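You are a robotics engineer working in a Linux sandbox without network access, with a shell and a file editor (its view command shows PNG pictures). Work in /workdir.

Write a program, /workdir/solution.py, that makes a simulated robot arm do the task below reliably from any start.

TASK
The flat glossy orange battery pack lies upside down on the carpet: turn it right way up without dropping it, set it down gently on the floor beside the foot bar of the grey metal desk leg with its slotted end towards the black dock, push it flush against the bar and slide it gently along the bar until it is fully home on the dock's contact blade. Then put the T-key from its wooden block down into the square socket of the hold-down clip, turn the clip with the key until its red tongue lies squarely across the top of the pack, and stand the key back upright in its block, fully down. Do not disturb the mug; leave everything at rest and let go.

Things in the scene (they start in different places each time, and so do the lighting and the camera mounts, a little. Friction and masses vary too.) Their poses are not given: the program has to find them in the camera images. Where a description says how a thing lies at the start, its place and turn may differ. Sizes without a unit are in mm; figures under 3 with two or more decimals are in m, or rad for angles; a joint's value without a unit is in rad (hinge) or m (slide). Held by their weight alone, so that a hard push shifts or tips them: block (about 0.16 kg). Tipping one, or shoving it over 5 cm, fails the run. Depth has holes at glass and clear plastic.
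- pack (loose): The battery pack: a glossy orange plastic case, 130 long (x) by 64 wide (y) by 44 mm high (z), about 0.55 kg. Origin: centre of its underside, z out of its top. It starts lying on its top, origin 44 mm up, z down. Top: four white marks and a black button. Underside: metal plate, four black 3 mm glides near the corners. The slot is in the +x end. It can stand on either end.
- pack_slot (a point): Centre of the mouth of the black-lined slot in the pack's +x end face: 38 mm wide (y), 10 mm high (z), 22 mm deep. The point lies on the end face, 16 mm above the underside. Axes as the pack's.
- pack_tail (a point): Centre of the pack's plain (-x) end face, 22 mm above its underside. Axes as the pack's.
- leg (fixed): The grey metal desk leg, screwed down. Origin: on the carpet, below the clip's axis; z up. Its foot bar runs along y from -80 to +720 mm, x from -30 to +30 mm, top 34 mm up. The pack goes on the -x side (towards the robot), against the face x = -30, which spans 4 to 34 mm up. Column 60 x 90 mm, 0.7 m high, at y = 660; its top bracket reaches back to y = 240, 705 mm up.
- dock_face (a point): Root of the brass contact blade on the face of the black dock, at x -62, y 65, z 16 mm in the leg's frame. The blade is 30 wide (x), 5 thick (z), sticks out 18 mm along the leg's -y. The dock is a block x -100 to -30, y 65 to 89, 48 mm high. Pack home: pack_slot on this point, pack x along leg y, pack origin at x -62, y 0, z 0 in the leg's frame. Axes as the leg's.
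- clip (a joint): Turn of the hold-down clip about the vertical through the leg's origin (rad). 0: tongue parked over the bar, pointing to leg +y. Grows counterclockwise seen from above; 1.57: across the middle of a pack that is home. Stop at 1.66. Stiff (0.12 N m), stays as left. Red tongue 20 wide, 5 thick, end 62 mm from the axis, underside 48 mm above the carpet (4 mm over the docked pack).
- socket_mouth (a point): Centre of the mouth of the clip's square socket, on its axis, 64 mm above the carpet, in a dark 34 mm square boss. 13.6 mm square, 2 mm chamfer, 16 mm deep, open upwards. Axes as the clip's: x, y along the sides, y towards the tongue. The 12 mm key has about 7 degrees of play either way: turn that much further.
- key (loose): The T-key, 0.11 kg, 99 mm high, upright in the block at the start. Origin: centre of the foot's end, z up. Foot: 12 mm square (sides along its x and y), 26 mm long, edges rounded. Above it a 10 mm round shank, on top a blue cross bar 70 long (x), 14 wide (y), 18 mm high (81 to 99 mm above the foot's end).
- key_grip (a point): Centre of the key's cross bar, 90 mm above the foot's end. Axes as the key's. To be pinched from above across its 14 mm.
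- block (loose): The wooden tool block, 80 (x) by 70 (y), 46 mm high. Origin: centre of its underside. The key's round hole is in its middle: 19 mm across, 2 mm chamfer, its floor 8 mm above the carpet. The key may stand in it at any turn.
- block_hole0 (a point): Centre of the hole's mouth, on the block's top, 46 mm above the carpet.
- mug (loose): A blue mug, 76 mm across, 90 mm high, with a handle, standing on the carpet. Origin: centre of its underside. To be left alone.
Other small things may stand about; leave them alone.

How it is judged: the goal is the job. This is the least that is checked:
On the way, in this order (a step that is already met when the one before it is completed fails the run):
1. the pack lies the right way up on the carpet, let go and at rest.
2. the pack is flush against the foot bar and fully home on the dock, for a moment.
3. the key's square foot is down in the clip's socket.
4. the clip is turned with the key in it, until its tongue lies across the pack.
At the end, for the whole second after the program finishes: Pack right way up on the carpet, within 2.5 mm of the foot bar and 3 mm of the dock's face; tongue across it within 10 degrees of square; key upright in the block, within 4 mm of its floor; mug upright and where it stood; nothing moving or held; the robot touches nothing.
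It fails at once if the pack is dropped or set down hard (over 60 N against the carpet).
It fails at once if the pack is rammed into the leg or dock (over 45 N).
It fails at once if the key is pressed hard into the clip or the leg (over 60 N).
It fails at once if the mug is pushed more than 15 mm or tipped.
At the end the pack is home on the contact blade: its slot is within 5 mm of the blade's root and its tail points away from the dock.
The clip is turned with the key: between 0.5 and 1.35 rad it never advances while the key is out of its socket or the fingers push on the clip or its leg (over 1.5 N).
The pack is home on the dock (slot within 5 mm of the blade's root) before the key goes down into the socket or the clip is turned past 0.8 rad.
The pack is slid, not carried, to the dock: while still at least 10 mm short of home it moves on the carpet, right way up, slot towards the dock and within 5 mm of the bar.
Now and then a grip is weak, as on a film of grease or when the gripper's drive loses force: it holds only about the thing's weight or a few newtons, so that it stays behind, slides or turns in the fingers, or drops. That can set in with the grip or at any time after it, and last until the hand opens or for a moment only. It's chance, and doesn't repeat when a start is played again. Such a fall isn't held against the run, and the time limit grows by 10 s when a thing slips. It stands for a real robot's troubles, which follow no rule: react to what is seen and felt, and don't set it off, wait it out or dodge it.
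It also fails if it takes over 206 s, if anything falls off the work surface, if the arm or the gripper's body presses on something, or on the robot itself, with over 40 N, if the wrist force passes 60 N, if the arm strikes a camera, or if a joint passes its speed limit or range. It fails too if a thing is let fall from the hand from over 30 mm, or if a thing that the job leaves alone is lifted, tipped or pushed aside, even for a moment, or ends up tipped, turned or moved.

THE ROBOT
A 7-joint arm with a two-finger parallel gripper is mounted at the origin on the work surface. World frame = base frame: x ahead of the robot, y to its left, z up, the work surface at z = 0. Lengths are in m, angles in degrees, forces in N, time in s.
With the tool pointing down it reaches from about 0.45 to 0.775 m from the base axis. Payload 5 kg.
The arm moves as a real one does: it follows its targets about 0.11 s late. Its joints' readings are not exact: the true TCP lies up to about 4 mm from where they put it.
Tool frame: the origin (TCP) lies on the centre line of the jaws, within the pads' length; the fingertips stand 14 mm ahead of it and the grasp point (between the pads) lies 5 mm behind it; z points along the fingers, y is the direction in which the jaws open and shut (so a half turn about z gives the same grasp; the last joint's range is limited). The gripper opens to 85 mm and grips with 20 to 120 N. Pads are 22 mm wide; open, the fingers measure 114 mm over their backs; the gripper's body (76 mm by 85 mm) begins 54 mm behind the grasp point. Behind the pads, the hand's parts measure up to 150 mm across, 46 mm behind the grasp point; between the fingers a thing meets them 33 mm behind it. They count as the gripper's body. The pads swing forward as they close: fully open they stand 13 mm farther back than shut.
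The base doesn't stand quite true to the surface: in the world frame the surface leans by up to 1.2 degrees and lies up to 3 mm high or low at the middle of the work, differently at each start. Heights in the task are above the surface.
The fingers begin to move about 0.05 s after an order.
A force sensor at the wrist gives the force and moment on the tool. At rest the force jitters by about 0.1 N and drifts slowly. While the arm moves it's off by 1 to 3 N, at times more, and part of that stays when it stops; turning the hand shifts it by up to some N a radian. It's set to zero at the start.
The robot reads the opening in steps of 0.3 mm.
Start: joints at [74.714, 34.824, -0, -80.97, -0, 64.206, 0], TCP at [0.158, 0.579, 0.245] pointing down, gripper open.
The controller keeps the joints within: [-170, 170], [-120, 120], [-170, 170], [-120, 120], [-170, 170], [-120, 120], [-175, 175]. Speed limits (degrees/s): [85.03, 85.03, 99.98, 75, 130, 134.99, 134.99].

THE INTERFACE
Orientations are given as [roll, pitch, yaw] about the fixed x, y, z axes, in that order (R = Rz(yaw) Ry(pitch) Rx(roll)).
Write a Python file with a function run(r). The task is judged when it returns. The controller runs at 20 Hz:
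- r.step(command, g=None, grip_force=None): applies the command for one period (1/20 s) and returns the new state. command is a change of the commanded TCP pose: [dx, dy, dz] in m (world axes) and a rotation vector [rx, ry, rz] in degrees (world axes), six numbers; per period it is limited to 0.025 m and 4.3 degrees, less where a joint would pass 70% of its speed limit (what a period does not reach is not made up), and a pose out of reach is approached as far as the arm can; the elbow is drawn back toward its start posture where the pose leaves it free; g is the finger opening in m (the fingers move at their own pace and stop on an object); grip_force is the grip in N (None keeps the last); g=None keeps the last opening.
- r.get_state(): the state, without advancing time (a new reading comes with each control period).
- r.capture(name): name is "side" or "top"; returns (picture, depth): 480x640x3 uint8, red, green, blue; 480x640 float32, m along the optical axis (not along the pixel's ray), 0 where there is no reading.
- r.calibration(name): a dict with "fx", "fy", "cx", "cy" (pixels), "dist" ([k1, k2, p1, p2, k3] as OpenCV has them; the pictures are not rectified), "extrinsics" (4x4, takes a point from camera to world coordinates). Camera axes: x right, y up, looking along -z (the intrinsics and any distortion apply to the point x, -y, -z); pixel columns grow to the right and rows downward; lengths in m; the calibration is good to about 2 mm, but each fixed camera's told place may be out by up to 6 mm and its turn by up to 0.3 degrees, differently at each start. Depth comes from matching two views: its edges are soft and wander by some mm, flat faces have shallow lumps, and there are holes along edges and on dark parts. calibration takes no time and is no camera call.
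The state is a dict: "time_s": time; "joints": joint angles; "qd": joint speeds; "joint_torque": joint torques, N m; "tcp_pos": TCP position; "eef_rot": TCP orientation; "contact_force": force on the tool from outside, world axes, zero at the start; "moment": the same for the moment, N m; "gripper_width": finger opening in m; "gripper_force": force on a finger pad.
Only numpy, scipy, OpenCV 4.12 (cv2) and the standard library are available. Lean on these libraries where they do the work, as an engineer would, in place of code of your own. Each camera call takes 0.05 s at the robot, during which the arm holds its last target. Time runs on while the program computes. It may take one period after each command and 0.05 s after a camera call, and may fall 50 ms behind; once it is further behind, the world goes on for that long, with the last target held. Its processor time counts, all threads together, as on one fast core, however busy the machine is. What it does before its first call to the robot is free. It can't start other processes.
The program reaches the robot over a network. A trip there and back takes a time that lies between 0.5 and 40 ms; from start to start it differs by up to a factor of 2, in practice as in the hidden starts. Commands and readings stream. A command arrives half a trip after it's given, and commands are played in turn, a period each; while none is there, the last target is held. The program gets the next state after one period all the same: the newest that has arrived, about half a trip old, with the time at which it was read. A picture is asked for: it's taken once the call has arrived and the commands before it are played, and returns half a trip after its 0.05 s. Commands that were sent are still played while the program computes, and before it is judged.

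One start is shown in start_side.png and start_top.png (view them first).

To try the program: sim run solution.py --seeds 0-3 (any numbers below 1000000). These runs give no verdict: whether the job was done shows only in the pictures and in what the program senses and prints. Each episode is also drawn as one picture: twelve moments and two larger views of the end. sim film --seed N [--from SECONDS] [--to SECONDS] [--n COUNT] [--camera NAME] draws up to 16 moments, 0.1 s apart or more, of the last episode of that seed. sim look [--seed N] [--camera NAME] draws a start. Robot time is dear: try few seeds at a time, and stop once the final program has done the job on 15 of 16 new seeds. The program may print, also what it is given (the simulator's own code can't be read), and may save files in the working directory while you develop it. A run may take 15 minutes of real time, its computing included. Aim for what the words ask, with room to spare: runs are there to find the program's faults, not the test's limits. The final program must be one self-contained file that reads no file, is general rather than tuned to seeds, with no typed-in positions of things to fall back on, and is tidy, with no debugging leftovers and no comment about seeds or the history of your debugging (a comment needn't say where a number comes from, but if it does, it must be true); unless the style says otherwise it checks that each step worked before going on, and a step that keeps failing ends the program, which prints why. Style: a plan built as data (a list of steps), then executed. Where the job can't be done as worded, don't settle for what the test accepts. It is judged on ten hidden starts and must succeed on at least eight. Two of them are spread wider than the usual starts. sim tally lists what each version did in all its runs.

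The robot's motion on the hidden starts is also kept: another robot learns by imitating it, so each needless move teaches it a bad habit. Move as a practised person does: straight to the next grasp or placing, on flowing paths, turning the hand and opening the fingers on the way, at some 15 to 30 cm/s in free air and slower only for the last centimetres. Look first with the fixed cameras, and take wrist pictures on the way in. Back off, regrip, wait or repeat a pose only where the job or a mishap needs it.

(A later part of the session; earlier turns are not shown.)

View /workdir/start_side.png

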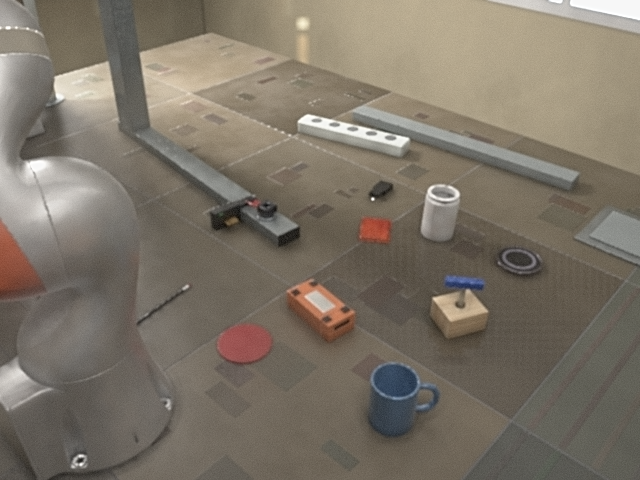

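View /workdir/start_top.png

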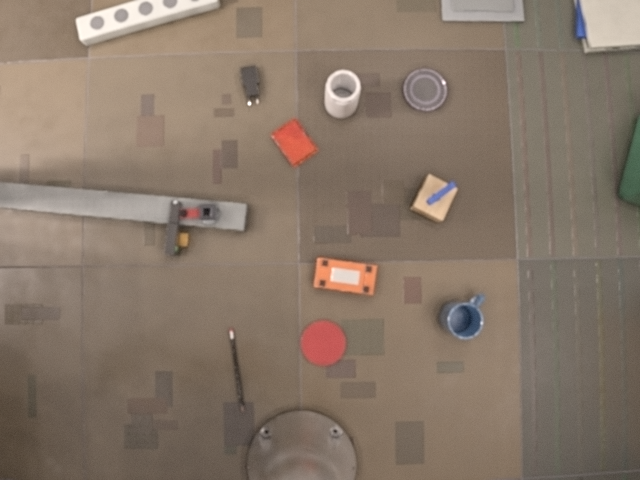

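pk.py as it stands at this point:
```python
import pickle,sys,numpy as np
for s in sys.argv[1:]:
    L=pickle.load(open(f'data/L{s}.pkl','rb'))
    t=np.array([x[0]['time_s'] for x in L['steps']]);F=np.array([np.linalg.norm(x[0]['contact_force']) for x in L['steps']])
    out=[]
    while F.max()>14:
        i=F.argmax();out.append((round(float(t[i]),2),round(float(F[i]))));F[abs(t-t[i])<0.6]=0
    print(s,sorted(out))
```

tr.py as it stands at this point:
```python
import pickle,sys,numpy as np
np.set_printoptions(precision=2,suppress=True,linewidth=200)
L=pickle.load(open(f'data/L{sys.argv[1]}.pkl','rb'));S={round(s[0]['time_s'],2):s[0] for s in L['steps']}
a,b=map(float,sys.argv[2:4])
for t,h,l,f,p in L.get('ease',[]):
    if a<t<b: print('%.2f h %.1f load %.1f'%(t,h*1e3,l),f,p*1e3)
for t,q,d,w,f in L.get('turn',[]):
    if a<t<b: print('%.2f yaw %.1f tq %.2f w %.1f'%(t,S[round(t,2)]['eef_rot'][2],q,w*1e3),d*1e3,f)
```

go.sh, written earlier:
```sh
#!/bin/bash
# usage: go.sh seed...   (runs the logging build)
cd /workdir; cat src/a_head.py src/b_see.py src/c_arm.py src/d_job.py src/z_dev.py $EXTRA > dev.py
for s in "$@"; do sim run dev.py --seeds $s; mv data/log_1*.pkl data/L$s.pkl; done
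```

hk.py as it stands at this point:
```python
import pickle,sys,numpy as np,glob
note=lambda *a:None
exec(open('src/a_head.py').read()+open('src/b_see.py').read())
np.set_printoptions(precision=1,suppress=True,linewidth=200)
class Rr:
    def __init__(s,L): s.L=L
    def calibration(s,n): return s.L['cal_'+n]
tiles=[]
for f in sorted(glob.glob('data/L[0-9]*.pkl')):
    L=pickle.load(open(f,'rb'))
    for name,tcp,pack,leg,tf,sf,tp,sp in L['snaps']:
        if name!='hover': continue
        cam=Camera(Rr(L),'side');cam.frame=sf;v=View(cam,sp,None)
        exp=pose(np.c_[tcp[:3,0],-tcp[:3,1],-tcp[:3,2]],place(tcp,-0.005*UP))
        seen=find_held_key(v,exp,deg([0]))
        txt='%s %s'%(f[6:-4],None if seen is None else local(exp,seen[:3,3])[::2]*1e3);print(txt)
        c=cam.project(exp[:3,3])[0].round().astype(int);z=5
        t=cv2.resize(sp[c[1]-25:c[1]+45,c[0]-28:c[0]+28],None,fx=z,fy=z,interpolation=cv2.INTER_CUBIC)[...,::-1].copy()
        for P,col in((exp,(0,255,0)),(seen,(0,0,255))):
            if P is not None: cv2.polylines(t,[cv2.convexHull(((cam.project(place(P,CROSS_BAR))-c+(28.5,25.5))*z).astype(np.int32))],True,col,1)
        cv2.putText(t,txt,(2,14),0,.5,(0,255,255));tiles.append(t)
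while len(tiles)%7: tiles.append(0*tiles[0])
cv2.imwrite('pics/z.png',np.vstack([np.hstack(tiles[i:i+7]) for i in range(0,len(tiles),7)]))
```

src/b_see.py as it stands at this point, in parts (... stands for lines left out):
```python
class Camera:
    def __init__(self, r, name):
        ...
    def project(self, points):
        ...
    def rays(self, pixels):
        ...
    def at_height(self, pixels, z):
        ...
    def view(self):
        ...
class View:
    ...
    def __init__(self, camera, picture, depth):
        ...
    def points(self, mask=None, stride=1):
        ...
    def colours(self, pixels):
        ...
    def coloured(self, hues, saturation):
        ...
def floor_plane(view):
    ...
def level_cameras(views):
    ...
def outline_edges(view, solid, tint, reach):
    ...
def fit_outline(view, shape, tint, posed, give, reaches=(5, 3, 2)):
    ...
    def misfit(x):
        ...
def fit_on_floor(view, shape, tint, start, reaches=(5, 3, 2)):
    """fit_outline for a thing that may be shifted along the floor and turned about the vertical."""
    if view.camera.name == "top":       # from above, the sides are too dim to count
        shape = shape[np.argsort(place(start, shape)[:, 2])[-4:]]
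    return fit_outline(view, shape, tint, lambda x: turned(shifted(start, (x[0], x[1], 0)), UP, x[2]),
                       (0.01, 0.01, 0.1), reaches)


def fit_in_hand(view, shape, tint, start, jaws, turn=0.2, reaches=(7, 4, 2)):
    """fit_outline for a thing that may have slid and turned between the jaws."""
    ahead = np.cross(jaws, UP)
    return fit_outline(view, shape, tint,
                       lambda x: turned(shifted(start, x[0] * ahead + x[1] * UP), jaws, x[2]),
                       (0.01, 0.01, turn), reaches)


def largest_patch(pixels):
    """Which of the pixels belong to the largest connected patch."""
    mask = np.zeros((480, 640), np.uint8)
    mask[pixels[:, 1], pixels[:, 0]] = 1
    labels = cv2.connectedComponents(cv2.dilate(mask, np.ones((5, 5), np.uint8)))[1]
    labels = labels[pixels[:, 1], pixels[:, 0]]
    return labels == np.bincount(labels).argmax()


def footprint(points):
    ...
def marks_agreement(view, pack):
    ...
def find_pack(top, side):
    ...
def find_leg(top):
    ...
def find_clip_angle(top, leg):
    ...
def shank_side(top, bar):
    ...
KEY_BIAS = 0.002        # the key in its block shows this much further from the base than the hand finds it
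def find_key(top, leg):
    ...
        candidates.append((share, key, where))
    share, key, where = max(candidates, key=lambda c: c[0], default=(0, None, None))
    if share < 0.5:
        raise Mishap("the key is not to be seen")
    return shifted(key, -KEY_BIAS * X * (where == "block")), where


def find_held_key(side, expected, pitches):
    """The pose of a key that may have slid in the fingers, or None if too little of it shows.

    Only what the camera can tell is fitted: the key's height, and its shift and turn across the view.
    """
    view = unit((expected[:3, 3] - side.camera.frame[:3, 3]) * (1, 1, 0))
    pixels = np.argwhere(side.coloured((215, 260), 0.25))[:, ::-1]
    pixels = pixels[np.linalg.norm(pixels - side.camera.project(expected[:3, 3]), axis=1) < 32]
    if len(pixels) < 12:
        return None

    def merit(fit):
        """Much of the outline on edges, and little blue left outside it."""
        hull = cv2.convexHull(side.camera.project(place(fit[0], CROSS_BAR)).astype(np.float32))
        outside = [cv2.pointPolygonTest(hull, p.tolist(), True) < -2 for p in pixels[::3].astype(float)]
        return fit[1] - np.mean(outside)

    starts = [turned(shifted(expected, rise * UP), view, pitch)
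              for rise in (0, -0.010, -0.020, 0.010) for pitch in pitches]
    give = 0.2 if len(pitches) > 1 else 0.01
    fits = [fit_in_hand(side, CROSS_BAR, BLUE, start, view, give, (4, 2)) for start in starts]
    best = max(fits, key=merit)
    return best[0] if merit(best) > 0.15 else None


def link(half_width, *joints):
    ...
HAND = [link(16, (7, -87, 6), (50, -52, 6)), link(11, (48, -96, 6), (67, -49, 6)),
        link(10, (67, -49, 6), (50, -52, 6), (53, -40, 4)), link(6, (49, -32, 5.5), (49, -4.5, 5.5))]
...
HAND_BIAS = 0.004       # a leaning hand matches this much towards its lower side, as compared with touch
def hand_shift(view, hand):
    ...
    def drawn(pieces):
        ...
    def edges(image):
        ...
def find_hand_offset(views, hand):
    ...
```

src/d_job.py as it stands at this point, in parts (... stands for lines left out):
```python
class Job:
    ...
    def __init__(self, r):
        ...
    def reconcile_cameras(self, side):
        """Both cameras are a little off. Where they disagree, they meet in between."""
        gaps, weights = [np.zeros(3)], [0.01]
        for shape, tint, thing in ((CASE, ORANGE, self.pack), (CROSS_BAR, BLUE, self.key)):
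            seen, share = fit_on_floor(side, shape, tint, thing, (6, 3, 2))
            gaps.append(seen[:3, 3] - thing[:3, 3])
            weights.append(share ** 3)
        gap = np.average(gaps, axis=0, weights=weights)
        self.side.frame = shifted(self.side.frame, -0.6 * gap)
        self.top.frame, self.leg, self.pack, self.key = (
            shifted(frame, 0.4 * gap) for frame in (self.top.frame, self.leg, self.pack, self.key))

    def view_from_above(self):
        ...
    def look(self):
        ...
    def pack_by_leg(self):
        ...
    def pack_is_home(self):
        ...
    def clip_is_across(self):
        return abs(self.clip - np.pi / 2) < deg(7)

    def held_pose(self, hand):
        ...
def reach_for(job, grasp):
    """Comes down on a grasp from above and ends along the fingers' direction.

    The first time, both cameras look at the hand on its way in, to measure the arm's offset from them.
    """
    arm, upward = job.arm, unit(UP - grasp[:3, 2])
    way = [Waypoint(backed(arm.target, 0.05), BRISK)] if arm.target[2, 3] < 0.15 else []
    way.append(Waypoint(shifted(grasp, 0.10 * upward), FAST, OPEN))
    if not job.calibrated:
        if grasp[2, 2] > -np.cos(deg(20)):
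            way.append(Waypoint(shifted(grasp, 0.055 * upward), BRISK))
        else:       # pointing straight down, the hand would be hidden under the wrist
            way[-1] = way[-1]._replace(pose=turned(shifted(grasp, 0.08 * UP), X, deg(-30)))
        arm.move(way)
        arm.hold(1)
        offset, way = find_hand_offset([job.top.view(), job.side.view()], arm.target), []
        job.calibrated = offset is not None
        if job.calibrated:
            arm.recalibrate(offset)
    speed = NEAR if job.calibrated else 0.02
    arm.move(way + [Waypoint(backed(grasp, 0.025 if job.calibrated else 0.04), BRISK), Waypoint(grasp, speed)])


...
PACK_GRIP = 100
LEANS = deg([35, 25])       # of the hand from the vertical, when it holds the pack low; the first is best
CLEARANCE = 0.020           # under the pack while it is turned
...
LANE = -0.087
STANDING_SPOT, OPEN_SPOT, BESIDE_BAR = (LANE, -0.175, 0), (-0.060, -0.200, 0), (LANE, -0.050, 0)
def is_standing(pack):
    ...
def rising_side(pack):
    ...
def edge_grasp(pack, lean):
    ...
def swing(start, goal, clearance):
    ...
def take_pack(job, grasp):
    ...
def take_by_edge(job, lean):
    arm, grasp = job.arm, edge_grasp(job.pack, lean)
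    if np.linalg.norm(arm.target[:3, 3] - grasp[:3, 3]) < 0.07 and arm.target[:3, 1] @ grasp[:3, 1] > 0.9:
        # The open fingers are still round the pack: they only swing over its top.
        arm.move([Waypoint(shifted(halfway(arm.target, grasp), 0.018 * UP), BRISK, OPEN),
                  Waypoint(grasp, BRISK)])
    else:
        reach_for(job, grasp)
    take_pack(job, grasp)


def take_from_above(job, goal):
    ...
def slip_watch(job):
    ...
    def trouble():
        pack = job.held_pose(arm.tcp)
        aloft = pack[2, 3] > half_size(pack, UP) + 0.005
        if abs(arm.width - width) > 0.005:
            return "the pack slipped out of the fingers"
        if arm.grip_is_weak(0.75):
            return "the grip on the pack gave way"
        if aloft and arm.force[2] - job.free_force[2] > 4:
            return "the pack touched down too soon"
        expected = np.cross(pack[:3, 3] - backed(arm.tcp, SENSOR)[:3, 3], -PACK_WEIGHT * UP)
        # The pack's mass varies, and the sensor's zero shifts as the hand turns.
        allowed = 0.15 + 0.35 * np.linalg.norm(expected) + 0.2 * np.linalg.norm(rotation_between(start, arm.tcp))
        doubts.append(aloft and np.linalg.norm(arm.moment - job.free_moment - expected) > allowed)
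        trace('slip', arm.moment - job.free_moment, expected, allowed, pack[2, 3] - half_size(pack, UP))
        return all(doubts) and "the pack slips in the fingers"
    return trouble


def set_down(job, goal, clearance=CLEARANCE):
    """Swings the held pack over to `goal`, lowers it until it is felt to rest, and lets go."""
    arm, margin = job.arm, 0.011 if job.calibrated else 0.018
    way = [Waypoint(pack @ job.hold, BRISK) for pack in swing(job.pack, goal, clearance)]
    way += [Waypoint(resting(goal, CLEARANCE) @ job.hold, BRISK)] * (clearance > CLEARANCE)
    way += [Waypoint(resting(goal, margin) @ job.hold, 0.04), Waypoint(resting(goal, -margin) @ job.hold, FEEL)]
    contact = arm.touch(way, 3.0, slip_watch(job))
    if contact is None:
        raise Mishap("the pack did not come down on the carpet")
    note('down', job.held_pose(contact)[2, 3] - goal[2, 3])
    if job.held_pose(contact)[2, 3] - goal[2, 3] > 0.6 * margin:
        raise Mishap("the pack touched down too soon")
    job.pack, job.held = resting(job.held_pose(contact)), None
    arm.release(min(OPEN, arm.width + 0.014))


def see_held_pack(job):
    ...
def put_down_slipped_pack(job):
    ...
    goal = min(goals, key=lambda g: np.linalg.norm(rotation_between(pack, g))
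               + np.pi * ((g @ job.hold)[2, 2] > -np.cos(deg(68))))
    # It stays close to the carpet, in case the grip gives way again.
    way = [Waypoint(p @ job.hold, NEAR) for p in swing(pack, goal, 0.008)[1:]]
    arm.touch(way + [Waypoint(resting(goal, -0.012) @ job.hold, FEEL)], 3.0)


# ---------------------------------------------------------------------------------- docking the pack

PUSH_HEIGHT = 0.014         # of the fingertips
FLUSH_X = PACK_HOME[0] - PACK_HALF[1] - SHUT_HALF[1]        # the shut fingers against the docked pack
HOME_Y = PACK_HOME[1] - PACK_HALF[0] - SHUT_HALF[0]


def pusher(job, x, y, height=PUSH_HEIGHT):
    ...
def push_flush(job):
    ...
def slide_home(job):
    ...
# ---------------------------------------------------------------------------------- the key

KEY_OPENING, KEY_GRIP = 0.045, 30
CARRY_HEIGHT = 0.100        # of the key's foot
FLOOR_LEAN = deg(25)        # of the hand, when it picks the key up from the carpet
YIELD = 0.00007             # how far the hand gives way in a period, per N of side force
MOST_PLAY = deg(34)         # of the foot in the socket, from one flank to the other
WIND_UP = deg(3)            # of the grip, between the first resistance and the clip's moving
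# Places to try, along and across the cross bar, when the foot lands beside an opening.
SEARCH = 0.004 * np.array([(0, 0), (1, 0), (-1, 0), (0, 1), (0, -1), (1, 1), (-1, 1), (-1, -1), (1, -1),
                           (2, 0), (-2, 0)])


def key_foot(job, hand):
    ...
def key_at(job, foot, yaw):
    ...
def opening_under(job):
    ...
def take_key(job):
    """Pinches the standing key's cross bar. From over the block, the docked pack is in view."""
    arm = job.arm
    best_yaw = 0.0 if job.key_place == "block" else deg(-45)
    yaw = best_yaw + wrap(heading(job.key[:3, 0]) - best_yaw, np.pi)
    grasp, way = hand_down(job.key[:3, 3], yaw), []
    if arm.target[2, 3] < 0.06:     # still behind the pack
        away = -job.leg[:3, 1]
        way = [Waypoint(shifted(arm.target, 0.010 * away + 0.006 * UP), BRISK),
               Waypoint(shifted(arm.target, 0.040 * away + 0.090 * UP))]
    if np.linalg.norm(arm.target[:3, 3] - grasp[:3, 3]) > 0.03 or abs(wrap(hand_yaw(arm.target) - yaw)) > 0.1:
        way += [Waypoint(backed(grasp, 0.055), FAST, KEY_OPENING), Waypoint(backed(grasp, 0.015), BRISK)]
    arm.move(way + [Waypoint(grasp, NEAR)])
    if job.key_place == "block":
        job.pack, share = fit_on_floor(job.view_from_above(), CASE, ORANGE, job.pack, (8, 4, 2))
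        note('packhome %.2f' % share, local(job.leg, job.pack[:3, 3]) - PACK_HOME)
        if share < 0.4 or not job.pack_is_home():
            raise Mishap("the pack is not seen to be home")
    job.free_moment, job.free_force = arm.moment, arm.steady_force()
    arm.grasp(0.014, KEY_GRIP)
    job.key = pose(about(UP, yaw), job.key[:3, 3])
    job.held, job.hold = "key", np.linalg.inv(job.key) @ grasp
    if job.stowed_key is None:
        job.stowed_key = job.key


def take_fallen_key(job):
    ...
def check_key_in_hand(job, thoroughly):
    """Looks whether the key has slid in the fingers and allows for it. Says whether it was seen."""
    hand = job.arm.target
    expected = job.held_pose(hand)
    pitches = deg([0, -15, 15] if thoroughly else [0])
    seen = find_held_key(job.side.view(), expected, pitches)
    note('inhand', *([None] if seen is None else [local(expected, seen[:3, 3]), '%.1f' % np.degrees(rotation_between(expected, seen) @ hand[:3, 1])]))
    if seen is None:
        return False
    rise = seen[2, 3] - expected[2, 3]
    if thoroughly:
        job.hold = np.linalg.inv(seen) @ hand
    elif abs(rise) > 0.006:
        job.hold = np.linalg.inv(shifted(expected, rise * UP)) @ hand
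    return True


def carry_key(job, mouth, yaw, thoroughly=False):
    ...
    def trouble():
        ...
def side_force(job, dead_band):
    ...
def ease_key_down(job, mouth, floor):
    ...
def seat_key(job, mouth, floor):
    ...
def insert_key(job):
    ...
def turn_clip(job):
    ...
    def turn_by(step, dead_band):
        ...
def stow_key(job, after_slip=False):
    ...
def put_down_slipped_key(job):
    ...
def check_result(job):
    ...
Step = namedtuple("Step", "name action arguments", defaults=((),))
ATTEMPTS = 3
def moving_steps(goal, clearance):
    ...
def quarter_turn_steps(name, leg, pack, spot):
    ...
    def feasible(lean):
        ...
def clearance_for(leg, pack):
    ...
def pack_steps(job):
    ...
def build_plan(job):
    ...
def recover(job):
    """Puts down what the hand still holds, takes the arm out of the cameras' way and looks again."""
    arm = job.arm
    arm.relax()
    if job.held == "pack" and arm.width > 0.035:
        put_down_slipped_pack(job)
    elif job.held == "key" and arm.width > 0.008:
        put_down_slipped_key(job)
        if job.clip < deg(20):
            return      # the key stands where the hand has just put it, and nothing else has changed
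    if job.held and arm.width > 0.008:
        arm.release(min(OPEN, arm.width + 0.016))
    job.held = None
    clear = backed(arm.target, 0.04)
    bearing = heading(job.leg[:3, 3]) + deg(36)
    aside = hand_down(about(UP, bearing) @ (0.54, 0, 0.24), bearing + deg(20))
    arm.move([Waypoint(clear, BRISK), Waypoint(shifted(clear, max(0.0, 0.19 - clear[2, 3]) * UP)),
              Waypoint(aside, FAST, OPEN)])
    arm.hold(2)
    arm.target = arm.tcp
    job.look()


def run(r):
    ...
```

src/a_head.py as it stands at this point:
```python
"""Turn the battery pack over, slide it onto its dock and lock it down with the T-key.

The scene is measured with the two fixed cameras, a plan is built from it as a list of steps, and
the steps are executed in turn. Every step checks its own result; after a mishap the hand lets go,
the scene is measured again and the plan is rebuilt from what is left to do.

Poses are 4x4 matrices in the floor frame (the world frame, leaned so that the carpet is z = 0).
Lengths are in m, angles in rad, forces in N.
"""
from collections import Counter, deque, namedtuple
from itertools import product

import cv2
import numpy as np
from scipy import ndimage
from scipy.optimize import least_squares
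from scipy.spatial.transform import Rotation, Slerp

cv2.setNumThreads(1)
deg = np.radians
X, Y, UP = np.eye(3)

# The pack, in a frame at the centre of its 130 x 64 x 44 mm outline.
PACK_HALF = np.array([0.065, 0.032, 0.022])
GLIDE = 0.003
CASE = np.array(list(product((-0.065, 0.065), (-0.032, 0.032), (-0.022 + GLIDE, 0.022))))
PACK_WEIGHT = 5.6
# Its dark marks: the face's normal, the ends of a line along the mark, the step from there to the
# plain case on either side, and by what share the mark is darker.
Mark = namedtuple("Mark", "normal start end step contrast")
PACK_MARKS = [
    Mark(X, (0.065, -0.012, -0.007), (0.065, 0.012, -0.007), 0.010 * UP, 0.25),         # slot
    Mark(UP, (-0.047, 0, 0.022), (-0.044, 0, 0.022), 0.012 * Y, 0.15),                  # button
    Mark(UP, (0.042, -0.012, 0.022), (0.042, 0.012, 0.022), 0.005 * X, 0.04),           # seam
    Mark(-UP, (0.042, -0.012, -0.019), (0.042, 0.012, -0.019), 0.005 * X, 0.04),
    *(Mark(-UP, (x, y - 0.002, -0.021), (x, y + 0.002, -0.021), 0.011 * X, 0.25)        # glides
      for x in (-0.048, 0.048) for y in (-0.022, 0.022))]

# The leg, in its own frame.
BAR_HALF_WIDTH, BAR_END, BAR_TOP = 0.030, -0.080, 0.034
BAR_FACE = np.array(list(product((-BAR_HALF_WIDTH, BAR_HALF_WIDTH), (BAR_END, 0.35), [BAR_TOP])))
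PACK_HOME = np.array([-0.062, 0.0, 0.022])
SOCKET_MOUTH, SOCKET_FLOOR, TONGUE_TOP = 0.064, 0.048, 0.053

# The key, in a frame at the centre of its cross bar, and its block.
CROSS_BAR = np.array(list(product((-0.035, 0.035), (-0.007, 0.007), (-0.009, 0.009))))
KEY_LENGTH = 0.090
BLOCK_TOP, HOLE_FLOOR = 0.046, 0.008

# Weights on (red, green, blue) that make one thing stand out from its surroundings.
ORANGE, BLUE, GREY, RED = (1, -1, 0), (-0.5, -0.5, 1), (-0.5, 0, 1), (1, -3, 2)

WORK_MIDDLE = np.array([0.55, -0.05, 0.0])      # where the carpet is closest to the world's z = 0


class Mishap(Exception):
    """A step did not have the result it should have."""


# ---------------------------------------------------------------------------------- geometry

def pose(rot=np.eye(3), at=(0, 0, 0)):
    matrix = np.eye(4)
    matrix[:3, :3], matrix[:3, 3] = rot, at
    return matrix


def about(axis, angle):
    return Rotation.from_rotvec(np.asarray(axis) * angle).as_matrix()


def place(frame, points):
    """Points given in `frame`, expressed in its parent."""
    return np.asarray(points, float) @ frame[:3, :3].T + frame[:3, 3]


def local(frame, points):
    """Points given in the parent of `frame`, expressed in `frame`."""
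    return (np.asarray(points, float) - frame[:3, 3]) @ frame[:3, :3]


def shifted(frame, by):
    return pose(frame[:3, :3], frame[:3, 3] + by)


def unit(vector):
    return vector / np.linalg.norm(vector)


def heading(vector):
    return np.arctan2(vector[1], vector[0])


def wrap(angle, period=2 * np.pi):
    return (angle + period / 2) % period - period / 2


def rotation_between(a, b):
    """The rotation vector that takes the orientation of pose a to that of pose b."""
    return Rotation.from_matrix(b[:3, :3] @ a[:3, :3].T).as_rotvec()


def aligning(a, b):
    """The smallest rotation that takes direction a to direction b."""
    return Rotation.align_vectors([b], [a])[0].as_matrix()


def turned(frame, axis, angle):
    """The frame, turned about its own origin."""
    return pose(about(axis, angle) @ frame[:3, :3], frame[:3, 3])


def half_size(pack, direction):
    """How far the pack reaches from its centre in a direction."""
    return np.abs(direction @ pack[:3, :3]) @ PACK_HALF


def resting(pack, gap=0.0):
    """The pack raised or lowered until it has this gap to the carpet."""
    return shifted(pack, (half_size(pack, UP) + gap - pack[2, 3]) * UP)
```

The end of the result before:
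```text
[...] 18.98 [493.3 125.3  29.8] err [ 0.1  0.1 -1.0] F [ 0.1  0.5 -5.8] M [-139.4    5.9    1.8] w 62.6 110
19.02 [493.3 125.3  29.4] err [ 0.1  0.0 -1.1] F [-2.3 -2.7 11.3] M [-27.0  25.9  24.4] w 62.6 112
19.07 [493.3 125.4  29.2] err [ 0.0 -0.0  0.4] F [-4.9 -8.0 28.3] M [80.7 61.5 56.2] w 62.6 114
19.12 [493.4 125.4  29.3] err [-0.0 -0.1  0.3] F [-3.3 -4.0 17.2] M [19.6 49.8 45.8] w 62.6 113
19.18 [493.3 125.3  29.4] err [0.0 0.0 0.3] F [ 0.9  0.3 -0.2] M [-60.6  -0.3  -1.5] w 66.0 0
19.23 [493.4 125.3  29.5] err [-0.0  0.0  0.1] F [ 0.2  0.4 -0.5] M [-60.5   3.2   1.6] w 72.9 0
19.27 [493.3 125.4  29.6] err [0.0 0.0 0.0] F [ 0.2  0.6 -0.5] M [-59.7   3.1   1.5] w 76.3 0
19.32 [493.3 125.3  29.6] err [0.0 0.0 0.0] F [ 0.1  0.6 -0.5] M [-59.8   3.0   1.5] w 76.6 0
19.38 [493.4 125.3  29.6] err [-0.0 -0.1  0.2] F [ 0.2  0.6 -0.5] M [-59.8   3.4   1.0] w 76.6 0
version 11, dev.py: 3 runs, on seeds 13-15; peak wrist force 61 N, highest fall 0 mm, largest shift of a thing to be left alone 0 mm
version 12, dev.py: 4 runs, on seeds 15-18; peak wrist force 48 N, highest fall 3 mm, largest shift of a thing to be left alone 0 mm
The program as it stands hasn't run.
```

```bash
cd /workdir && python3 - <<'E'
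import re
p='src/b_see.py';s=open(p).read()
a=s.index('def fit_in_hand');b=s.index('def largest_patch')
s=s[:a]+'''def fit_in_hand(view, shape, tint, start, hand, turn=0.2, reaches=(7, 4, 2)):
    """fit_outline for a thing that may have slid up or down and pivoted between the jaws.

    One picture cannot tell a shift along its view from one in height, so none is allowed for.
    """
    across = unit(np.cross(start[:3, 3] - view.camera.frame[:3, 3], UP))
    held = np.linalg.inv(hand) @ start
    return fit_outline(view, shape, tint,
                       lambda x: shifted(turned(hand, hand[:3, 1], x[2]), x[0] * across + x[1] * UP) @ held,
                       (0.01, 0.01, turn), reaches)


'''+s[b:]
a=s.index('def find_held_key');b=s.index('    pixels = np.argwhere(side.coloured((215')
s=s[:a]+'''def find_held_key(side, expected, hand, pitches):
    """The pose of a key that may have slid in the fingers, or None if too little of it shows."""
'''+s[b:]
s=s.replace("turned(shifted(expected, rise * UP), view, pitch)","turned(shifted(expected, rise * UP), hand[:3, 1], pitch)")
s=s.replace("start, view, give, (4, 2))","start, hand, give, (4, 2))")
open(p,'w').write(s)
p='src/d_job.py';s=open(p).read()
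s=s.replace("find_held_key(job.side.view(), expected, pitches)","find_held_key(job.side.view(), expected, hand, pitches)")
a=s.index('def set_down');b=s.index('# ---------------------------------------------------------------------------------- docking')
s=s[:a]+'''def landing_speed(hand):
    """The speed for meeting the carpet. The arm is stiffest when the hand points straight down."""
    return FEEL * (0.5 if hand[2, 2] < -np.cos(deg(25)) else 0.9)


def set_down(job, goal, clearance=CLEARANCE):
    """Swings the held pack over to `goal`, lowers it until it is felt to rest, and lets go."""
    arm, margin = job.arm, 0.008 if job.calibrated else 0.014
    speed = landing_speed(goal @ job.hold)
    way = [Waypoint(pack @ job.hold, BRISK) for pack in swing(job.pack, goal, clearance)]
    way += [Waypoint(resting(goal, CLEARANCE) @ job.hold, BRISK)] * (clearance > CLEARANCE)
    way += [Waypoint(resting(goal, margin) @ job.hold, 2 * speed),
            Waypoint(resting(goal, -margin) @ job.hold, speed)]
    contact = arm.touch(way, 3.0, slip_watch(job))
    if contact is None:
        raise Mishap("the pack did not come down on the carpet")
    note('down', job.held_pose(contact)[2, 3] - goal[2, 3])
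    if job.held_pose(contact)[2, 3] - goal[2, 3] > margin - 0.002:
        raise Mishap("the pack touched down too soon")
    job.pack, job.held = resting(job.held_pose(contact)), None
    arm.release(min(OPEN, arm.width + 0.014))


def see_held_pack(job):
    """The held pack's pose as the side camera sees it, or None. It may have pivoted in the fingers."""
    hand, side = job.arm.target, job.side.view()
    starts = [job.held_pose(turned(hand, hand[:3, 1], pivot)) for pivot in deg(np.arange(-72, 73, 12))]
    fits = [fit_in_hand(side, CASE, ORANGE, resting(pack, max(gap(pack), 0)), hand)
            for pack in starts if gap(pack) > -0.035]
    pack, share = max(fits, key=lambda fit: fit[1], default=(None, 0))
    note('held %.1f %.2f' % (np.degrees(rotation_between(job.held_pose(hand), pack) @ hand[:3, 1]), share), pack[:3, 3] - job.held_pose(hand)[:3, 3], 'gap', gap(pack), gap(job.held_pose(hand)))
    snap(job, 'held')
    return pack if share > 0.4 else None


def put_down_slipped_pack(job):
    """Finds how the pack now sits in the fingers, and sets it on the nearest face that it can."""
    arm, seen = job.arm, see_held_pack(job)
    if seen is not None:
        job.hold = np.linalg.inv(seen) @ arm.target
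    pack, jaws = job.held_pose(arm.target), arm.target[:3, 1]
    faces = [face for face in np.vstack([pack[:3, :3].T, -pack[:3, :3].T])
             if abs(face @ jaws) < 0.5 and face[2] > -0.5]
    goals = [resting(pose(aligning(face, UP) @ pack[:3, :3], pack[:3, 3])) for face in faces]
    goal = min(goals, key=lambda g: np.linalg.norm(rotation_between(pack, g))
               + np.pi * ((g @ job.hold)[2, 2] > -np.cos(deg(68))))
    if np.linalg.norm(rotation_between(pack, goal)) > deg(4):
        # It stays close to the carpet, in case the grip gives way again.
        way = [Waypoint(p @ job.hold, NEAR) for p in swing(pack, goal, 0.012)[1:]]
    elif gap(pack) < 0.008 and arm.steady_force()[2] - job.free_force[2] > -PACK_WEIGHT / 3:
        return      # it has stayed behind on the carpet
    else:
        way, goal = [Waypoint(arm.target)], pack
    end = resting(goal, -0.020) @ job.hold
    arm.touch(way + [Waypoint(end, landing_speed(end))], 3.0)


'''+s[b:]
s=s.replace("aloft = pack[2, 3] > half_size(pack, UP) + 0.005","aloft = gap(pack) > 0.005")
s=s.replace("allowed, pack[2, 3] - half_size(pack, UP))","allowed, gap(pack))")
s=s.replace('''        gap = np.average(gaps, axis=0, weights=weights)
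        self.side.frame = shifted(self.side.frame, -0.6 * gap)''','''        difference = np.average(differences, axis=0, weights=weights)
        self.side.frame = shifted(self.side.frame, -0.6 * difference)''').replace("0.4 * gap)","0.4 * difference)").replace("gaps, weights","differences, weights").replace("gaps.append","differences.append")
s=s.replace("job.held_pose(contact)[2, 3] - goal[2, 3]","gap(job.held_pose(contact))")
open(p,'w').write(s)
p='src/a_head.py';s=open(p).read()
a=s.index('def resting')
s=s[:a]+'''def gap(pack):
    """How high the pack's lowest point is above the carpet."""
    return pack[2, 3] - half_size(pack, UP)


def resting(pack, height=0.0):
    """The pack raised or lowered until its lowest point is at this height."""
    return shifted(pack, (height - gap(pack)) * UP)

'''
open(p,'w').write(s)
E
sed -i 's/exp,deg/exp,tcp,deg/' hk.py; python3 hk.py | tr '\n' ';'; ./go.sh 19 20 21 22 | grep -v "sway\|hand top\|hand side"; python3 pk.py 19 20 21 22
```

```text
0 [-2.5  2.6];0 [-0.1 -2.4];10 [-1.9  2. ];10 [-0.4 -2.4];11 [-2.8  1.8];11 [-1.3  2.3];12 [-4.5 -0.2];12 [-0.6 -0.1];13 [-2.9  0.3];13 [ 0.2 -1. ];14 [-2.6 -2.6];14 [-1.4 -0.4];144 [-3.2  0.8];144 [ 0.1 -2.1];15 [-1.2 -2.2];15 [-0.2 -3.9];16 [-2.7  1.1];16 [-0.1 -0.8];17 [-2.5 -0.2];17 [-0.6 -0.6];18 [-5.6  1.7];18 [ 0.1 -2.6];2 [-3.1  3. ];2 [ 0.8 -0.7];3 [-1.2  1. ];3 [-0.8 -9.5];4 [-1.8  1.4];4 [ 0.2 -1.2];5 [-1.7  2.3];5 [ 0.5 -0.4];seed 19: ran (48.0 s, 0.12 s of it while the program computed)
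  peaks (forces smoothed over 0.04 s; joint_speed as a share of its limit): {'wrist_N': 21.34, 'joint_speed': 0.58}
  printed:
    0.00 start [580.8 244.3   0. ] [559.4 -13.8  22. ] yaw -84 clip 1.1
    3.37 hand offset [-5.2 -7.6  4.2] 1.98
    9.22 down -4.0
    16.67 down -4.3
    20.62 flush 1.1
    25.17 home 2.4
    27.97 packhome 1.00 [-1.1  1.1 -0. ]
    31.60 inhand [-4.6  3.3  2.6] -1.2
    36.12 seated 1 along/across [3.9 1. ] leg [3.8 1.1] z -1.6
    38.23 turned play 19.4 tq 0.13 [-5.   1.5  0. ]
    41.33 inhand [-1.5  2.5  1.6] 0.5
    45.24 seated 0 along/across [ 0.3 -0.6] leg [ 0.4 -0.6] z -0.2
    46.39 clip 89.8 [-1.   1.3 -0. ] key 0.91 [0.8 3.3 0. ]
    Done: the pack is docked and clipped, and the key is back in its block.
seed 19 drawn, picture: /workdir/pics/film_36_19.png
1 run
seed 20: ran (45.27 s, 0.12 s of it while the program computed)
  peaks (forces smoothed over 0.04 s; joint_speed as a share of its limit): {'wrist_N': 25.33, 'joint_speed': 0.59}
  printed:
    0.00 start [569.4 211.6   0. ] [530.4 -37.1  22. ] yaw -72 clip 6.7
    3.33 hand offset [-0.4  1.   4. ] 0.56
    8.91 down -1.8
    15.76 down -0.1
    19.56 flush 1.0
    23.91 home 0.3
    26.71 packhome 1.00 [-0.8  0.  -0. ]
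    30.38 inhand [-1.2  1.4 -3.1] -0.4
    33.52 seated 0 along/across [1.4 0.1] leg [1.4 0.3] z 0.8
    35.52 turned play 19.9 tq 0.17 [-1.9  1.   0. ]
    38.67 inhand [-0.7  2.7 -1. ] -0.4
    42.56 seated 0 along/across [ 0.1 -0.1] leg [ 0.1 -0.1] z -0.4
    43.71 clip 91.0 [-1.1  0.3 -0. ] key 1.00 [0.8 0.7 0. ]
    Done: the pack is docked and clipped, and the key is back in its block.
seed 20 drawn, picture: /workdir/pics/film_37_20.png
1 run
seed 21: ran (48.33 s, 0.22 s of it while the program computed)
  peaks (forces smoothed over 0.04 s; joint_speed as a share of its limit): {'wrist_N': 23.74, 'joint_speed': 0.58}
  printed:
    0.00 start [596.2 225.8   0. ] [463.5 -56.5  22. ] yaw -72 clip 6.3
    3.29 hand offset [-2.1 -3.2  1.6] 0.08
    'stand it on end' failed: the grip on the pack gave way.
    7.08 mishap
    7.28 held -2.8 0.71 [-1.5 -0.6 -3.9] gap 16.0 20.6
    12.81 look [ -88.3 -179.4   65. ] [-1.0, 0.0, 0.0] block [ 609.5 -268.    98. ] clip 6.4
    19.45 down 2.2
    23.30 flush 1.3
    27.50 home -1.6
    30.20 packhome 1.00 [-1.4  1.3  0. ]
    33.73 inhand [-1.1 -1.2  2.4] 0.4
    36.60 seated 0 along/across [-0.1  0.2] leg [0.2 0.2] z -1.3
    38.60 turned play 19.3 tq 0.12 [-0.2  0.2  0. ]
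    41.60 inhand [-0.  -0.   0.9] 0.3
    45.58 seated 0 along/across [ 0.3 -0.1] leg [ 0.3 -0.1] z -0.5
    46.73 clip 89.8 [-0.9  1.1  0. ] key 0.27 [ 2.  -0.1  0. ]
    Done: the pack is docked and clipped, and the key is back in its block.
seed 21 drawn, picture: /workdir/pics/film_38_21.png
1 run
seed 22: ran (52.21 s, 0.23 s of it while the program computed)
  peaks (forces smoothed over 0.04 s; joint_speed as a share of its limit): {'wrist_N': 24.83, 'joint_speed': 0.58}
  printed:
    0.00 start [572.3 201.2   0. ] [529.9 -66.6  22. ] yaw -65 clip 4.6
    3.38 hand offset [-0.2 -1.9  0.8] 0.32
    'stand it on end' failed: the grip on the pack gave way.
    5.07 mishap
    5.27 held -0.7 0.70 [-2.1  2.5 -3.6] gap -2.7 1.7
    8.87 look [ -54.2 -267.1   22. ] [0.0, 0.0, -1.0] block [ 596.  -269.6   98. ] clip 4.0
    16.45 down -1.1
    23.30 down -1.0
    27.15 flush 2.2
    31.40 home -0.9
    34.20 packhome 1.00 [ 0.1 -1.1  0. ]
    37.66 inhand [-1.8 -1.6  0.4] 0.4
    40.55 seated 0 along/across [-0.7  0.3] leg [0.3 0.7] z -1.8
    42.60 turned play 19.9 tq 0.15 [-1.6 -0.5  0. ]
    45.55 inhand [ 1.1 -1.1  0.4] -0.9
    49.49 seated 0 along/across [ 0.3 -0. ] leg [ 0.3 -0.1] z -0.6
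    50.64 clip 95.4 [ 0.1 -1.1  0. ] key 0.98 [ 2. -0.  0.]
    Done: the pack is docked and clipped, and the key is back in its block.
seed 22 drawn, picture: /workdir/pics/film_39_22.png
1 run
19 [(9.22, 20), (16.67, 23), (20.62, 16), (25.17, 21), (36.12, 21), (45.24, 17)]
20 [(8.91, 20), (15.76, 27), (19.56, 17), (23.91, 19), (33.52, 29), (42.56, 18)]
21 [(4.83, 15), (19.45, 21), (23.3, 20), (27.5, 19), (36.6, 21), (45.58, 26)]
22 [(23.3, 24), (27.15, 21), (31.4, 18), (40.55, 28), (49.49, 27)]
```

```bash
cd /workdir && python3 - <<'E'
p='src/d_job.py';s=open(p).read()
s=s.replace("WIND_UP = deg(3) ","WIND_UP = deg(2) ")
s=s.replace('''        return abs(self.clip - np.pi / 2) < deg(7)
''','''        return self.clip > deg(83)      # its stop keeps it from going too far
''')
s=s.replace('''    arm, upward = job.arm, unit(UP - grasp[:3, 2])
''','''    arm, upward = job.arm, unit(UP - grasp[:3, 2])
    if is_close(arm.target, grasp):
        arm.move([Waypoint(grasp, NEAR)])
        return
''')
s=s.replace('''    if np.linalg.norm(arm.target[:3, 3] - grasp[:3, 3]) < 0.07 and arm.target[:3, 1] @ grasp[:3, 1] > 0.9:
''','''    if (np.linalg.norm(arm.target[:3, 3] - grasp[:3, 3]) < 0.07 and arm.target[:3, 1] @ grasp[:3, 1] > 0.9
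            and not is_close(arm.target, grasp)):
''')
s=s.replace('''    if np.linalg.norm(arm.target[:3, 3] - grasp[:3, 3]) > 0.03 or abs(wrap(hand_yaw(arm.target) - yaw)) > 0.1:
''','''    if not is_close(arm.target, grasp):
''')
s=s.replace('''    if job.held == "pack" and arm.width > 0.035:
        put_down_slipped_pack(job)
''','''    if job.held == "pack" and arm.width > 0.035:
        if np.linalg.norm(job.held_pose(arm.target)[:3, 3] - job.pack[:3, 3]) < 0.004:
            job.held = None     # the pack has not left its place, and can be gripped afresh
            arm.release(min(OPEN, arm.width + 0.016))
            return
        put_down_slipped_pack(job)
''')
open(p,'w').write(s)
p='src/a_head.py';s=open(p).read()
s=s.replace('''def aligning(a, b):''','''def is_close(a, b):
    return np.linalg.norm(a[:3, 3] - b[:3, 3]) < 0.03 and np.linalg.norm(rotation_between(a, b)) < 0.1


def aligning(a, b):''')
open(p,'w').write(s)
E
cat > src/x_drop.py <<'E'

_st={'n':0}
def inject(spy,g,f):
    if not LOG['steps']: return g,f
    s=LOG['steps'][-1][0]
    if _st['n']==0 and s['gripper_width']<0.016 and s['gripper_force']>15 and s['tcp_pos'][2]>0.15 and s['tcp_pos'][1]>-0.1: _st['n']=1
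    if _st['n']:
        _st['n']+=1
        if _st['n']<6: return 0.03,f
        if _st['n']==6: return 0.0,f
    return g,f
E
EXTRA=src/x_drop.py ./go.sh 20 | grep -v "sway\|hand top\|hand side"
```

```text
seed 20: ran (67.17 s, 0.17 s of it while the program computed)
  peaks (forces smoothed over 0.04 s; joint_speed as a share of its limit): {'wrist_N': 22.54, 'joint_speed': 0.59}
  printed:
    0.00 start [569.4 211.6   0. ] [530.4 -37.1  22. ] yaw -72 clip 6.7
    3.34 hand offset [-0.3  1.5  3.7] 0.64
    8.87 down -1.3
    15.67 down 0.3
    19.47 flush 0.8
    23.77 home -0.2
    26.57 packhome 1.00 [-1.   0.1 -0. ]
    'insert the key' failed: the key slipped out of the fingers.
    29.18 mishap
    29.38 inhand None
    'recover' failed: the key slipped out of the fingers.
    29.55 mishap
    32.45 look [-63.3  -0.3  22. ] [0.0, 0.0, 1.0] floor [574.7  59.9   7. ] clip 7.5
    45.15 seated 0 along/across [-0.1  0.3] leg [-0.1  0.3] z 1.5
    49.20 packhome 1.00 [-1.2 -0.2 -0. ]
    52.87 inhand [-1.8 -1.6 -1.8] 0.1
    55.51 seated 0 along/across [0.7 0.1] leg [ 0.2 -0.6] z 1.4
    57.41 turned play 15.8 tq 0.15 [0.8 0.5 0. ]
    60.56 inhand [-0.6  2.2 -0.9] -0.8
    64.45 seated 0 along/across [ 0.3 -0.2] leg [ 0.3 -0.1] z -0.1
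    65.60 clip 85.3 [-1.2  0.3 -0. ] key 1.00 [1.7 1.7 0. ]
    Done: the pack is docked and clipped, and the key is back in its block.
seed 20 drawn, picture: /workdir/pics/film_40_20.png
1 run
```

```bash
cd /workdir && sim film --seed 20 --from 29 --to 48 --n 16 --camera side; python3 pk.py 20; python3 tr.py 20 38 46 | awk 'NR%6==0'; python3 tr.py 20 55.5 58
```

View /workdir/pics/part_2_20.png

```text
picture: /workdir/pics/part_2_20.png
20 [(8.87, 24), (15.67, 28), (19.47, 19), (23.77, 18), (55.51, 20), (64.45, 24)]
42.55 h 50.2 load 0.7 [-0.08  0.55 -0.  ] [ 596.91 -322.29  142.71]
42.85 h 46.6 load 0.7 [-0.04  0.57 -0.  ] [ 596.88 -322.22  139.12]
43.15 h 43.0 load 0.7 [-0.02  0.51 -0.  ] [ 596.94 -322.16  135.5 ]
43.45 h 39.4 load 0.5 [-0.03  0.32 -0.  ] [ 596.92 -322.08  131.94]
43.75 h 33.9 load 0.4 [-0.01  0.28 -0.  ] [ 596.91 -322.05  126.39]
44.05 h 27.9 load 0.9 [-0.03  0.73 -0.  ] [ 596.88 -322.03  120.39]
44.35 h 21.9 load 0.8 [-0.05  0.65 -0.  ] [ 596.92 -321.93  114.47]
44.65 h 15.9 load 0.7 [-0.05  0.54 -0.  ] [ 596.94 -321.85  108.41]
44.95 h 11.4 load 0.7 [-0.06  0.56 -0.  ] [ 596.88 -321.86  103.91]
55.56 yaw -82.1 tq 0.00 w 13.5 [569.44 210.87 134.98] [-2.07 -1.11  0.  ]
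55.61 yaw -82.0 tq 0.00 w 13.5 [569.37 210.83 134.98] [-0.1  -0.54  0.  ]
55.66 yaw -81.3 tq 0.00 w 13.5 [569.37 210.83 134.98] [ 0.13 -0.48 -0.  ]
55.71 yaw -80.1 tq 0.01 w 13.5 [569.37 210.83 134.98] [ 0.19 -0.7  -0.  ]
55.76 yaw -78.1 tq 0.01 w 13.5 [569.37 210.83 134.98] [ 0.33 -1.07 -0.  ]
55.81 yaw -75.6 tq 0.01 w 13.5 [569.37 210.83 134.98] [ 0.77 -1.48 -0.  ]
55.86 yaw -72.8 tq 0.01 w 13.5 [569.38 210.8  134.98] [ 1.58 -1.81 -0.  ]
55.91 yaw -69.8 tq 0.02 w 13.5 [569.44 210.74 134.98] [ 2.26 -2.07 -0.  ]
55.96 yaw -66.8 tq 0.07 w 13.5 [569.53 210.65 134.98] [ 2.41 -2.15 -0.  ]
56.01 yaw -63.8 tq 0.14 w 13.5 [569.64 210.55 134.98] [ 2.2  -1.52 -0.  ]
56.06 yaw -60.7 tq 0.14 w 13.5 [569.72 210.5  134.98] [ 2.02 -1.11 -0.  ]
56.11 yaw -57.7 tq 0.14 w 13.5 [569.79 210.46 134.98] [ 1.79 -0.63 -0.  ]
56.16 yaw -54.6 tq 0.14 w 13.5 [569.84 210.44 134.98] [ 1.66 -0.23 -0.  ]
56.21 yaw -51.5 tq 0.14 w 13.5 [569.87 210.44 134.98] [ 1.57  0.06 -0.  ]
56.26 yaw -48.5 tq 0.14 w 13.5 [569.9  210.44 134.98] [ 1.54  0.34 -0.  ]
56.31 yaw -45.4 tq 0.14 w 13.5 [569.92 210.44 134.98] [ 1.59  0.58 -0.  ]
56.36 yaw -42.4 tq 0.14 w 13.5 [569.95 210.46 134.98] [ 1.56  0.76 -0.  ]
56.41 yaw -39.3 tq 0.14 w 13.5 [569.99 210.47 134.98] [ 1.54  0.93 -0.  ]
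56.46 yaw -36.2 tq 0.14 w 13.5 [570.02 210.49 134.98] [ 1.53  1.1  -0.  ]
56.51 yaw -33.2 tq 0.15 w 13.5 [570.06 210.52 134.98] [ 1.45  1.25 -0.  ]
56.56 yaw -30.1 tq 0.15 w 13.5 [570.1  210.55 134.98] [ 1.39  1.37 -0.  ]
56.61 yaw -27.0 tq 0.15 w 13.5 [570.14 210.59 134.98] [ 1.34  1.44 -0.  ]
56.66 yaw -24.0 tq 0.15 w 13.5 [570.17 210.63 134.98] [ 1.2   1.52 -0.  ]
56.71 yaw -20.9 tq 0.15 w 13.5 [570.21 210.67 134.98] [ 1.08  1.59 -0.  ]
56.76 yaw -17.9 tq 0.15 w 13.5 [570.23 210.71 134.98] [ 0.96  1.66 -0.  ]
56.81 yaw -14.8 tq 0.15 w 13.5 [570.26 210.76 134.98] [ 0.87  1.7  -0.  ]
56.86 yaw -11.7 tq 0.15 w 13.5 [570.28 210.8  134.98] [ 0.75  1.77 -0.  ]
56.91 yaw -8.7 tq 0.16 w 13.5 [570.3  210.85 134.98] [ 0.66  1.83 -0.  ]
56.96 yaw -5.6 tq 0.16 w 13.5 [570.32 210.9  134.98] [ 0.54  1.86 -0.  ]
57.01 yaw -2.6 tq 0.16 w 13.5 [570.33 210.95 134.98] [ 0.44  1.89 -0.  ]
57.06 yaw 0.5 tq 0.15 w 13.5 [570.35 211.   134.98] [ 0.36  1.9  -0.  ]
57.11 yaw 3.6 tq 0.17 w 13.5 [570.36 211.05 134.98] [ 0.23  1.94 -0.  ]
57.16 yaw 6.6 tq 0.16 w 13.5 [570.36 211.1  134.98] [ 0.13  2.   -0.  ]
57.21 yaw 9.5 tq 0.16 w 13.5 [570.37 211.15 134.98] [ 0.02  2.07 -0.  ]
57.26 yaw 11.7 tq 0.15 w 13.5 [570.37 211.22 134.98] [-0.11  1.97 -0.  ]
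57.31 yaw 13.4 tq 0.16 w 13.5 [570.36 211.27 134.98] [-0.13  1.77 -0.  ]
57.36 yaw 14.5 tq 0.15 w 13.5 [570.36 211.31 134.98] [-0.25  1.91 -0.  ]
57.41 yaw 15.3 tq 0.15 w 13.5 [570.35 211.36 134.98] [-0.11  1.64 -0.  ]
57.46 yaw 15.8 tq 0.15 w 13.5 [570.35 211.44 134.98] [-0.03  1.48 -0.  ]
57.51 yaw 15.8 tq 0.12 w 13.5 [570.35 211.51 134.98] [ 0.02  1.32 -0.  ]
57.56 yaw 15.0 tq 0.06 w 13.5 [570.35 211.57 134.98] [ 0.19  1.   -0.  ]
57.61 yaw 13.5 tq 0.04 w 13.5 [570.35 211.6  134.98] [ 0.19  0.5  -0.  ]
57.66 yaw 11.8 tq 0.03 w 13.5 [570.35 211.6  134.98] [ 0.1   0.08 -0.  ]
```

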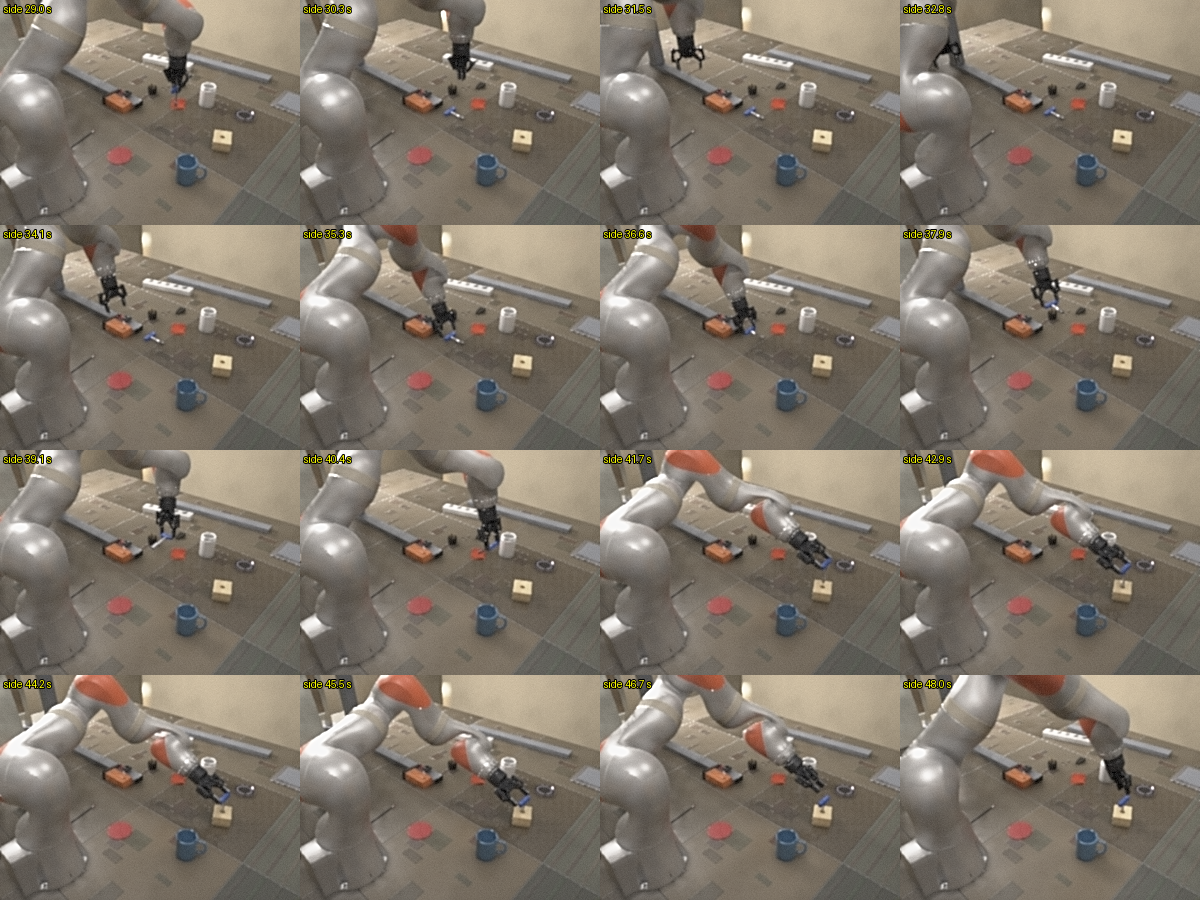

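```bash
cd /workdir && sed -i 's/WIND_UP = deg(2) /WIND_UP = deg(3) /' src/d_job.py && cat > src/x_drop2.py <<'E'

_st={'n':0,'k':0,'was':False}
def inject(spy,g,f):
    if not LOG['steps']: return g,f
    s=LOG['steps'][-1][0]
    held=s['gripper_force']>90
    if held and not _st['was']: _st['k']+=1; _st['t']=s['time_s']
    _st['was']=held
    if _st['n']==0 and held and _st['k']==WHICH and s['time_s']>_st['t']+WHEN: _st['n']=1
    if _st['n']:
        _st['n']+=1
        if _st['n']<3: return 0.085,f
    return g,f
E
(cat src/x_drop2.py; echo "WHICH,WHEN=2,1.0") > src/x_a.py; (cat src/x_drop2.py; echo "WHICH,WHEN=1,1.2") > src/x_b.py
EXTRA=src/x_a.py ./go.sh 23 | grep -v "sway\|hand top\|hand side"; EXTRA=src/x_b.py ./go.sh 24 | grep -v "sway\|hand top\|hand side"; python3 pk.py 23 24
```

```text
seed 23: ran (57.68 s, 0.18 s of it while the program computed)
  peaks (forces smoothed over 0.04 s; joint_speed as a share of its limit): {'wrist_N': 23.26, 'joint_speed': 0.59}
  printed:
    0.00 start [590.2 223.4   0. ] [553.3 -39.6  22. ] yaw -104 clip -0.1
    3.44 hand offset [ 0.8 -1.4  5.8] 2.68
    8.93 down -2.8
    'lay it down' failed: the grip on the pack gave way.
    13.32 mishap
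    13.53 held -61.3 0.36 [ -1.8 -38.4 -23.5] gap -9.3 26.0
    22.25 look [ -86.5 -105.4   22. ] [0.0, 0.0, 1.0] block [ 607.2 -279.8   98. ] clip -0.0
    28.88 down 0.8
    31.83 flush -0.0
    36.23 home 0.5
    39.08 packhome 1.00 [-1.1  1.1  0. ]
    42.65 inhand [-2.9 -4.1  1.8] 0.4
    45.85 seated 0 along/across [-1.3  0.1] leg [0.1 1.3] z -0.6
    47.95 turned play 19.9 tq 0.03 [-2.5 -1.   0. ]
    51.00 inhand [ 1.2 -0.8  1.1] -0.6
    54.96 seated 0 along/across [ 0.3 -0. ] leg [ 0.3 -0.1] z -0.6
    56.11 clip 90.6 [-0.5  0.9  0. ] key 1.00 [ 2.4 -0.4  0. ]
    Done: the pack is docked and clipped, and the key is back in its block.
seed 23 drawn, picture: /workdir/pics/film_41_23.png
1 run
seed 24: ran (61.94 s, 0.42 s of it while the program computed)
  peaks (forces smoothed over 0.04 s; joint_speed as a share of its limit): {'wrist_N': 24.35, 'joint_speed': 0.59}
  printed:
    0.00 start [568.9 213.3   0. ] [613.  -37.7  22. ] yaw -88 clip 9.4
    3.56 hand offset [ 3.2 -4.7  2.3] 2.03
    'stand it on end' failed: the grip on the pack gave way.
    6.56 mishap
    6.76 held 32.6 0.32 [ 11.8   7.8 -30.3] gap -9.7 20.3
    15.19 look [ -32.1 -158.7   22. ] [0.0, 0.0, -1.0] block [ 602.3 -291.    98. ] clip 9.3
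    22.54 down -1.0
    28.59 down 7.2
    'lay it down' failed: the pack touched down too soon.
    28.59 mishap
    28.79 held -0.9 0.89 [-2.  -1.  -3.6] gap 2.8 7.5
    32.26 look [-85.5 -52.9  22. ] [0.0, 0.0, 1.0] block [ 602.2 -291.4   98. ] clip 9.5
    35.81 flush 0.1
    40.31 home 1.4
    43.26 packhome 1.00 [-1.2  0.7 -0. ]
    46.83 inhand [-2.  -1.6  1.2] -0.2
    50.16 seated 0 along/across [-0.4  1.4] leg [1.3 0.7] z -0.8
    52.11 turned play 19.4 tq 0.10 [-2.5  0.5  0. ]
    55.16 inhand [-0.1  0.2  1.8] -2.0
    59.13 seated 0 along/across [ 0.4 -0. ] leg [ 0.3 -0.2] z -0.6
    60.28 clip 90.1 [-0.7  0.7 -0. ] key 1.00 [ 0.9 -0.7  0. ]
    Done: the pack is docked and clipped, and the key is back in its block.
seed 24 drawn, picture: /workdir/pics/film_42_24.png
1 run
23 [(8.93, 21), (25.48, 17), (28.88, 16), (31.83, 24), (36.23, 24), (45.85, 18), (54.96, 27)]
24 [(22.54, 20), (35.81, 20), (40.31, 17), (50.16, 26), (59.13, 24)]
```

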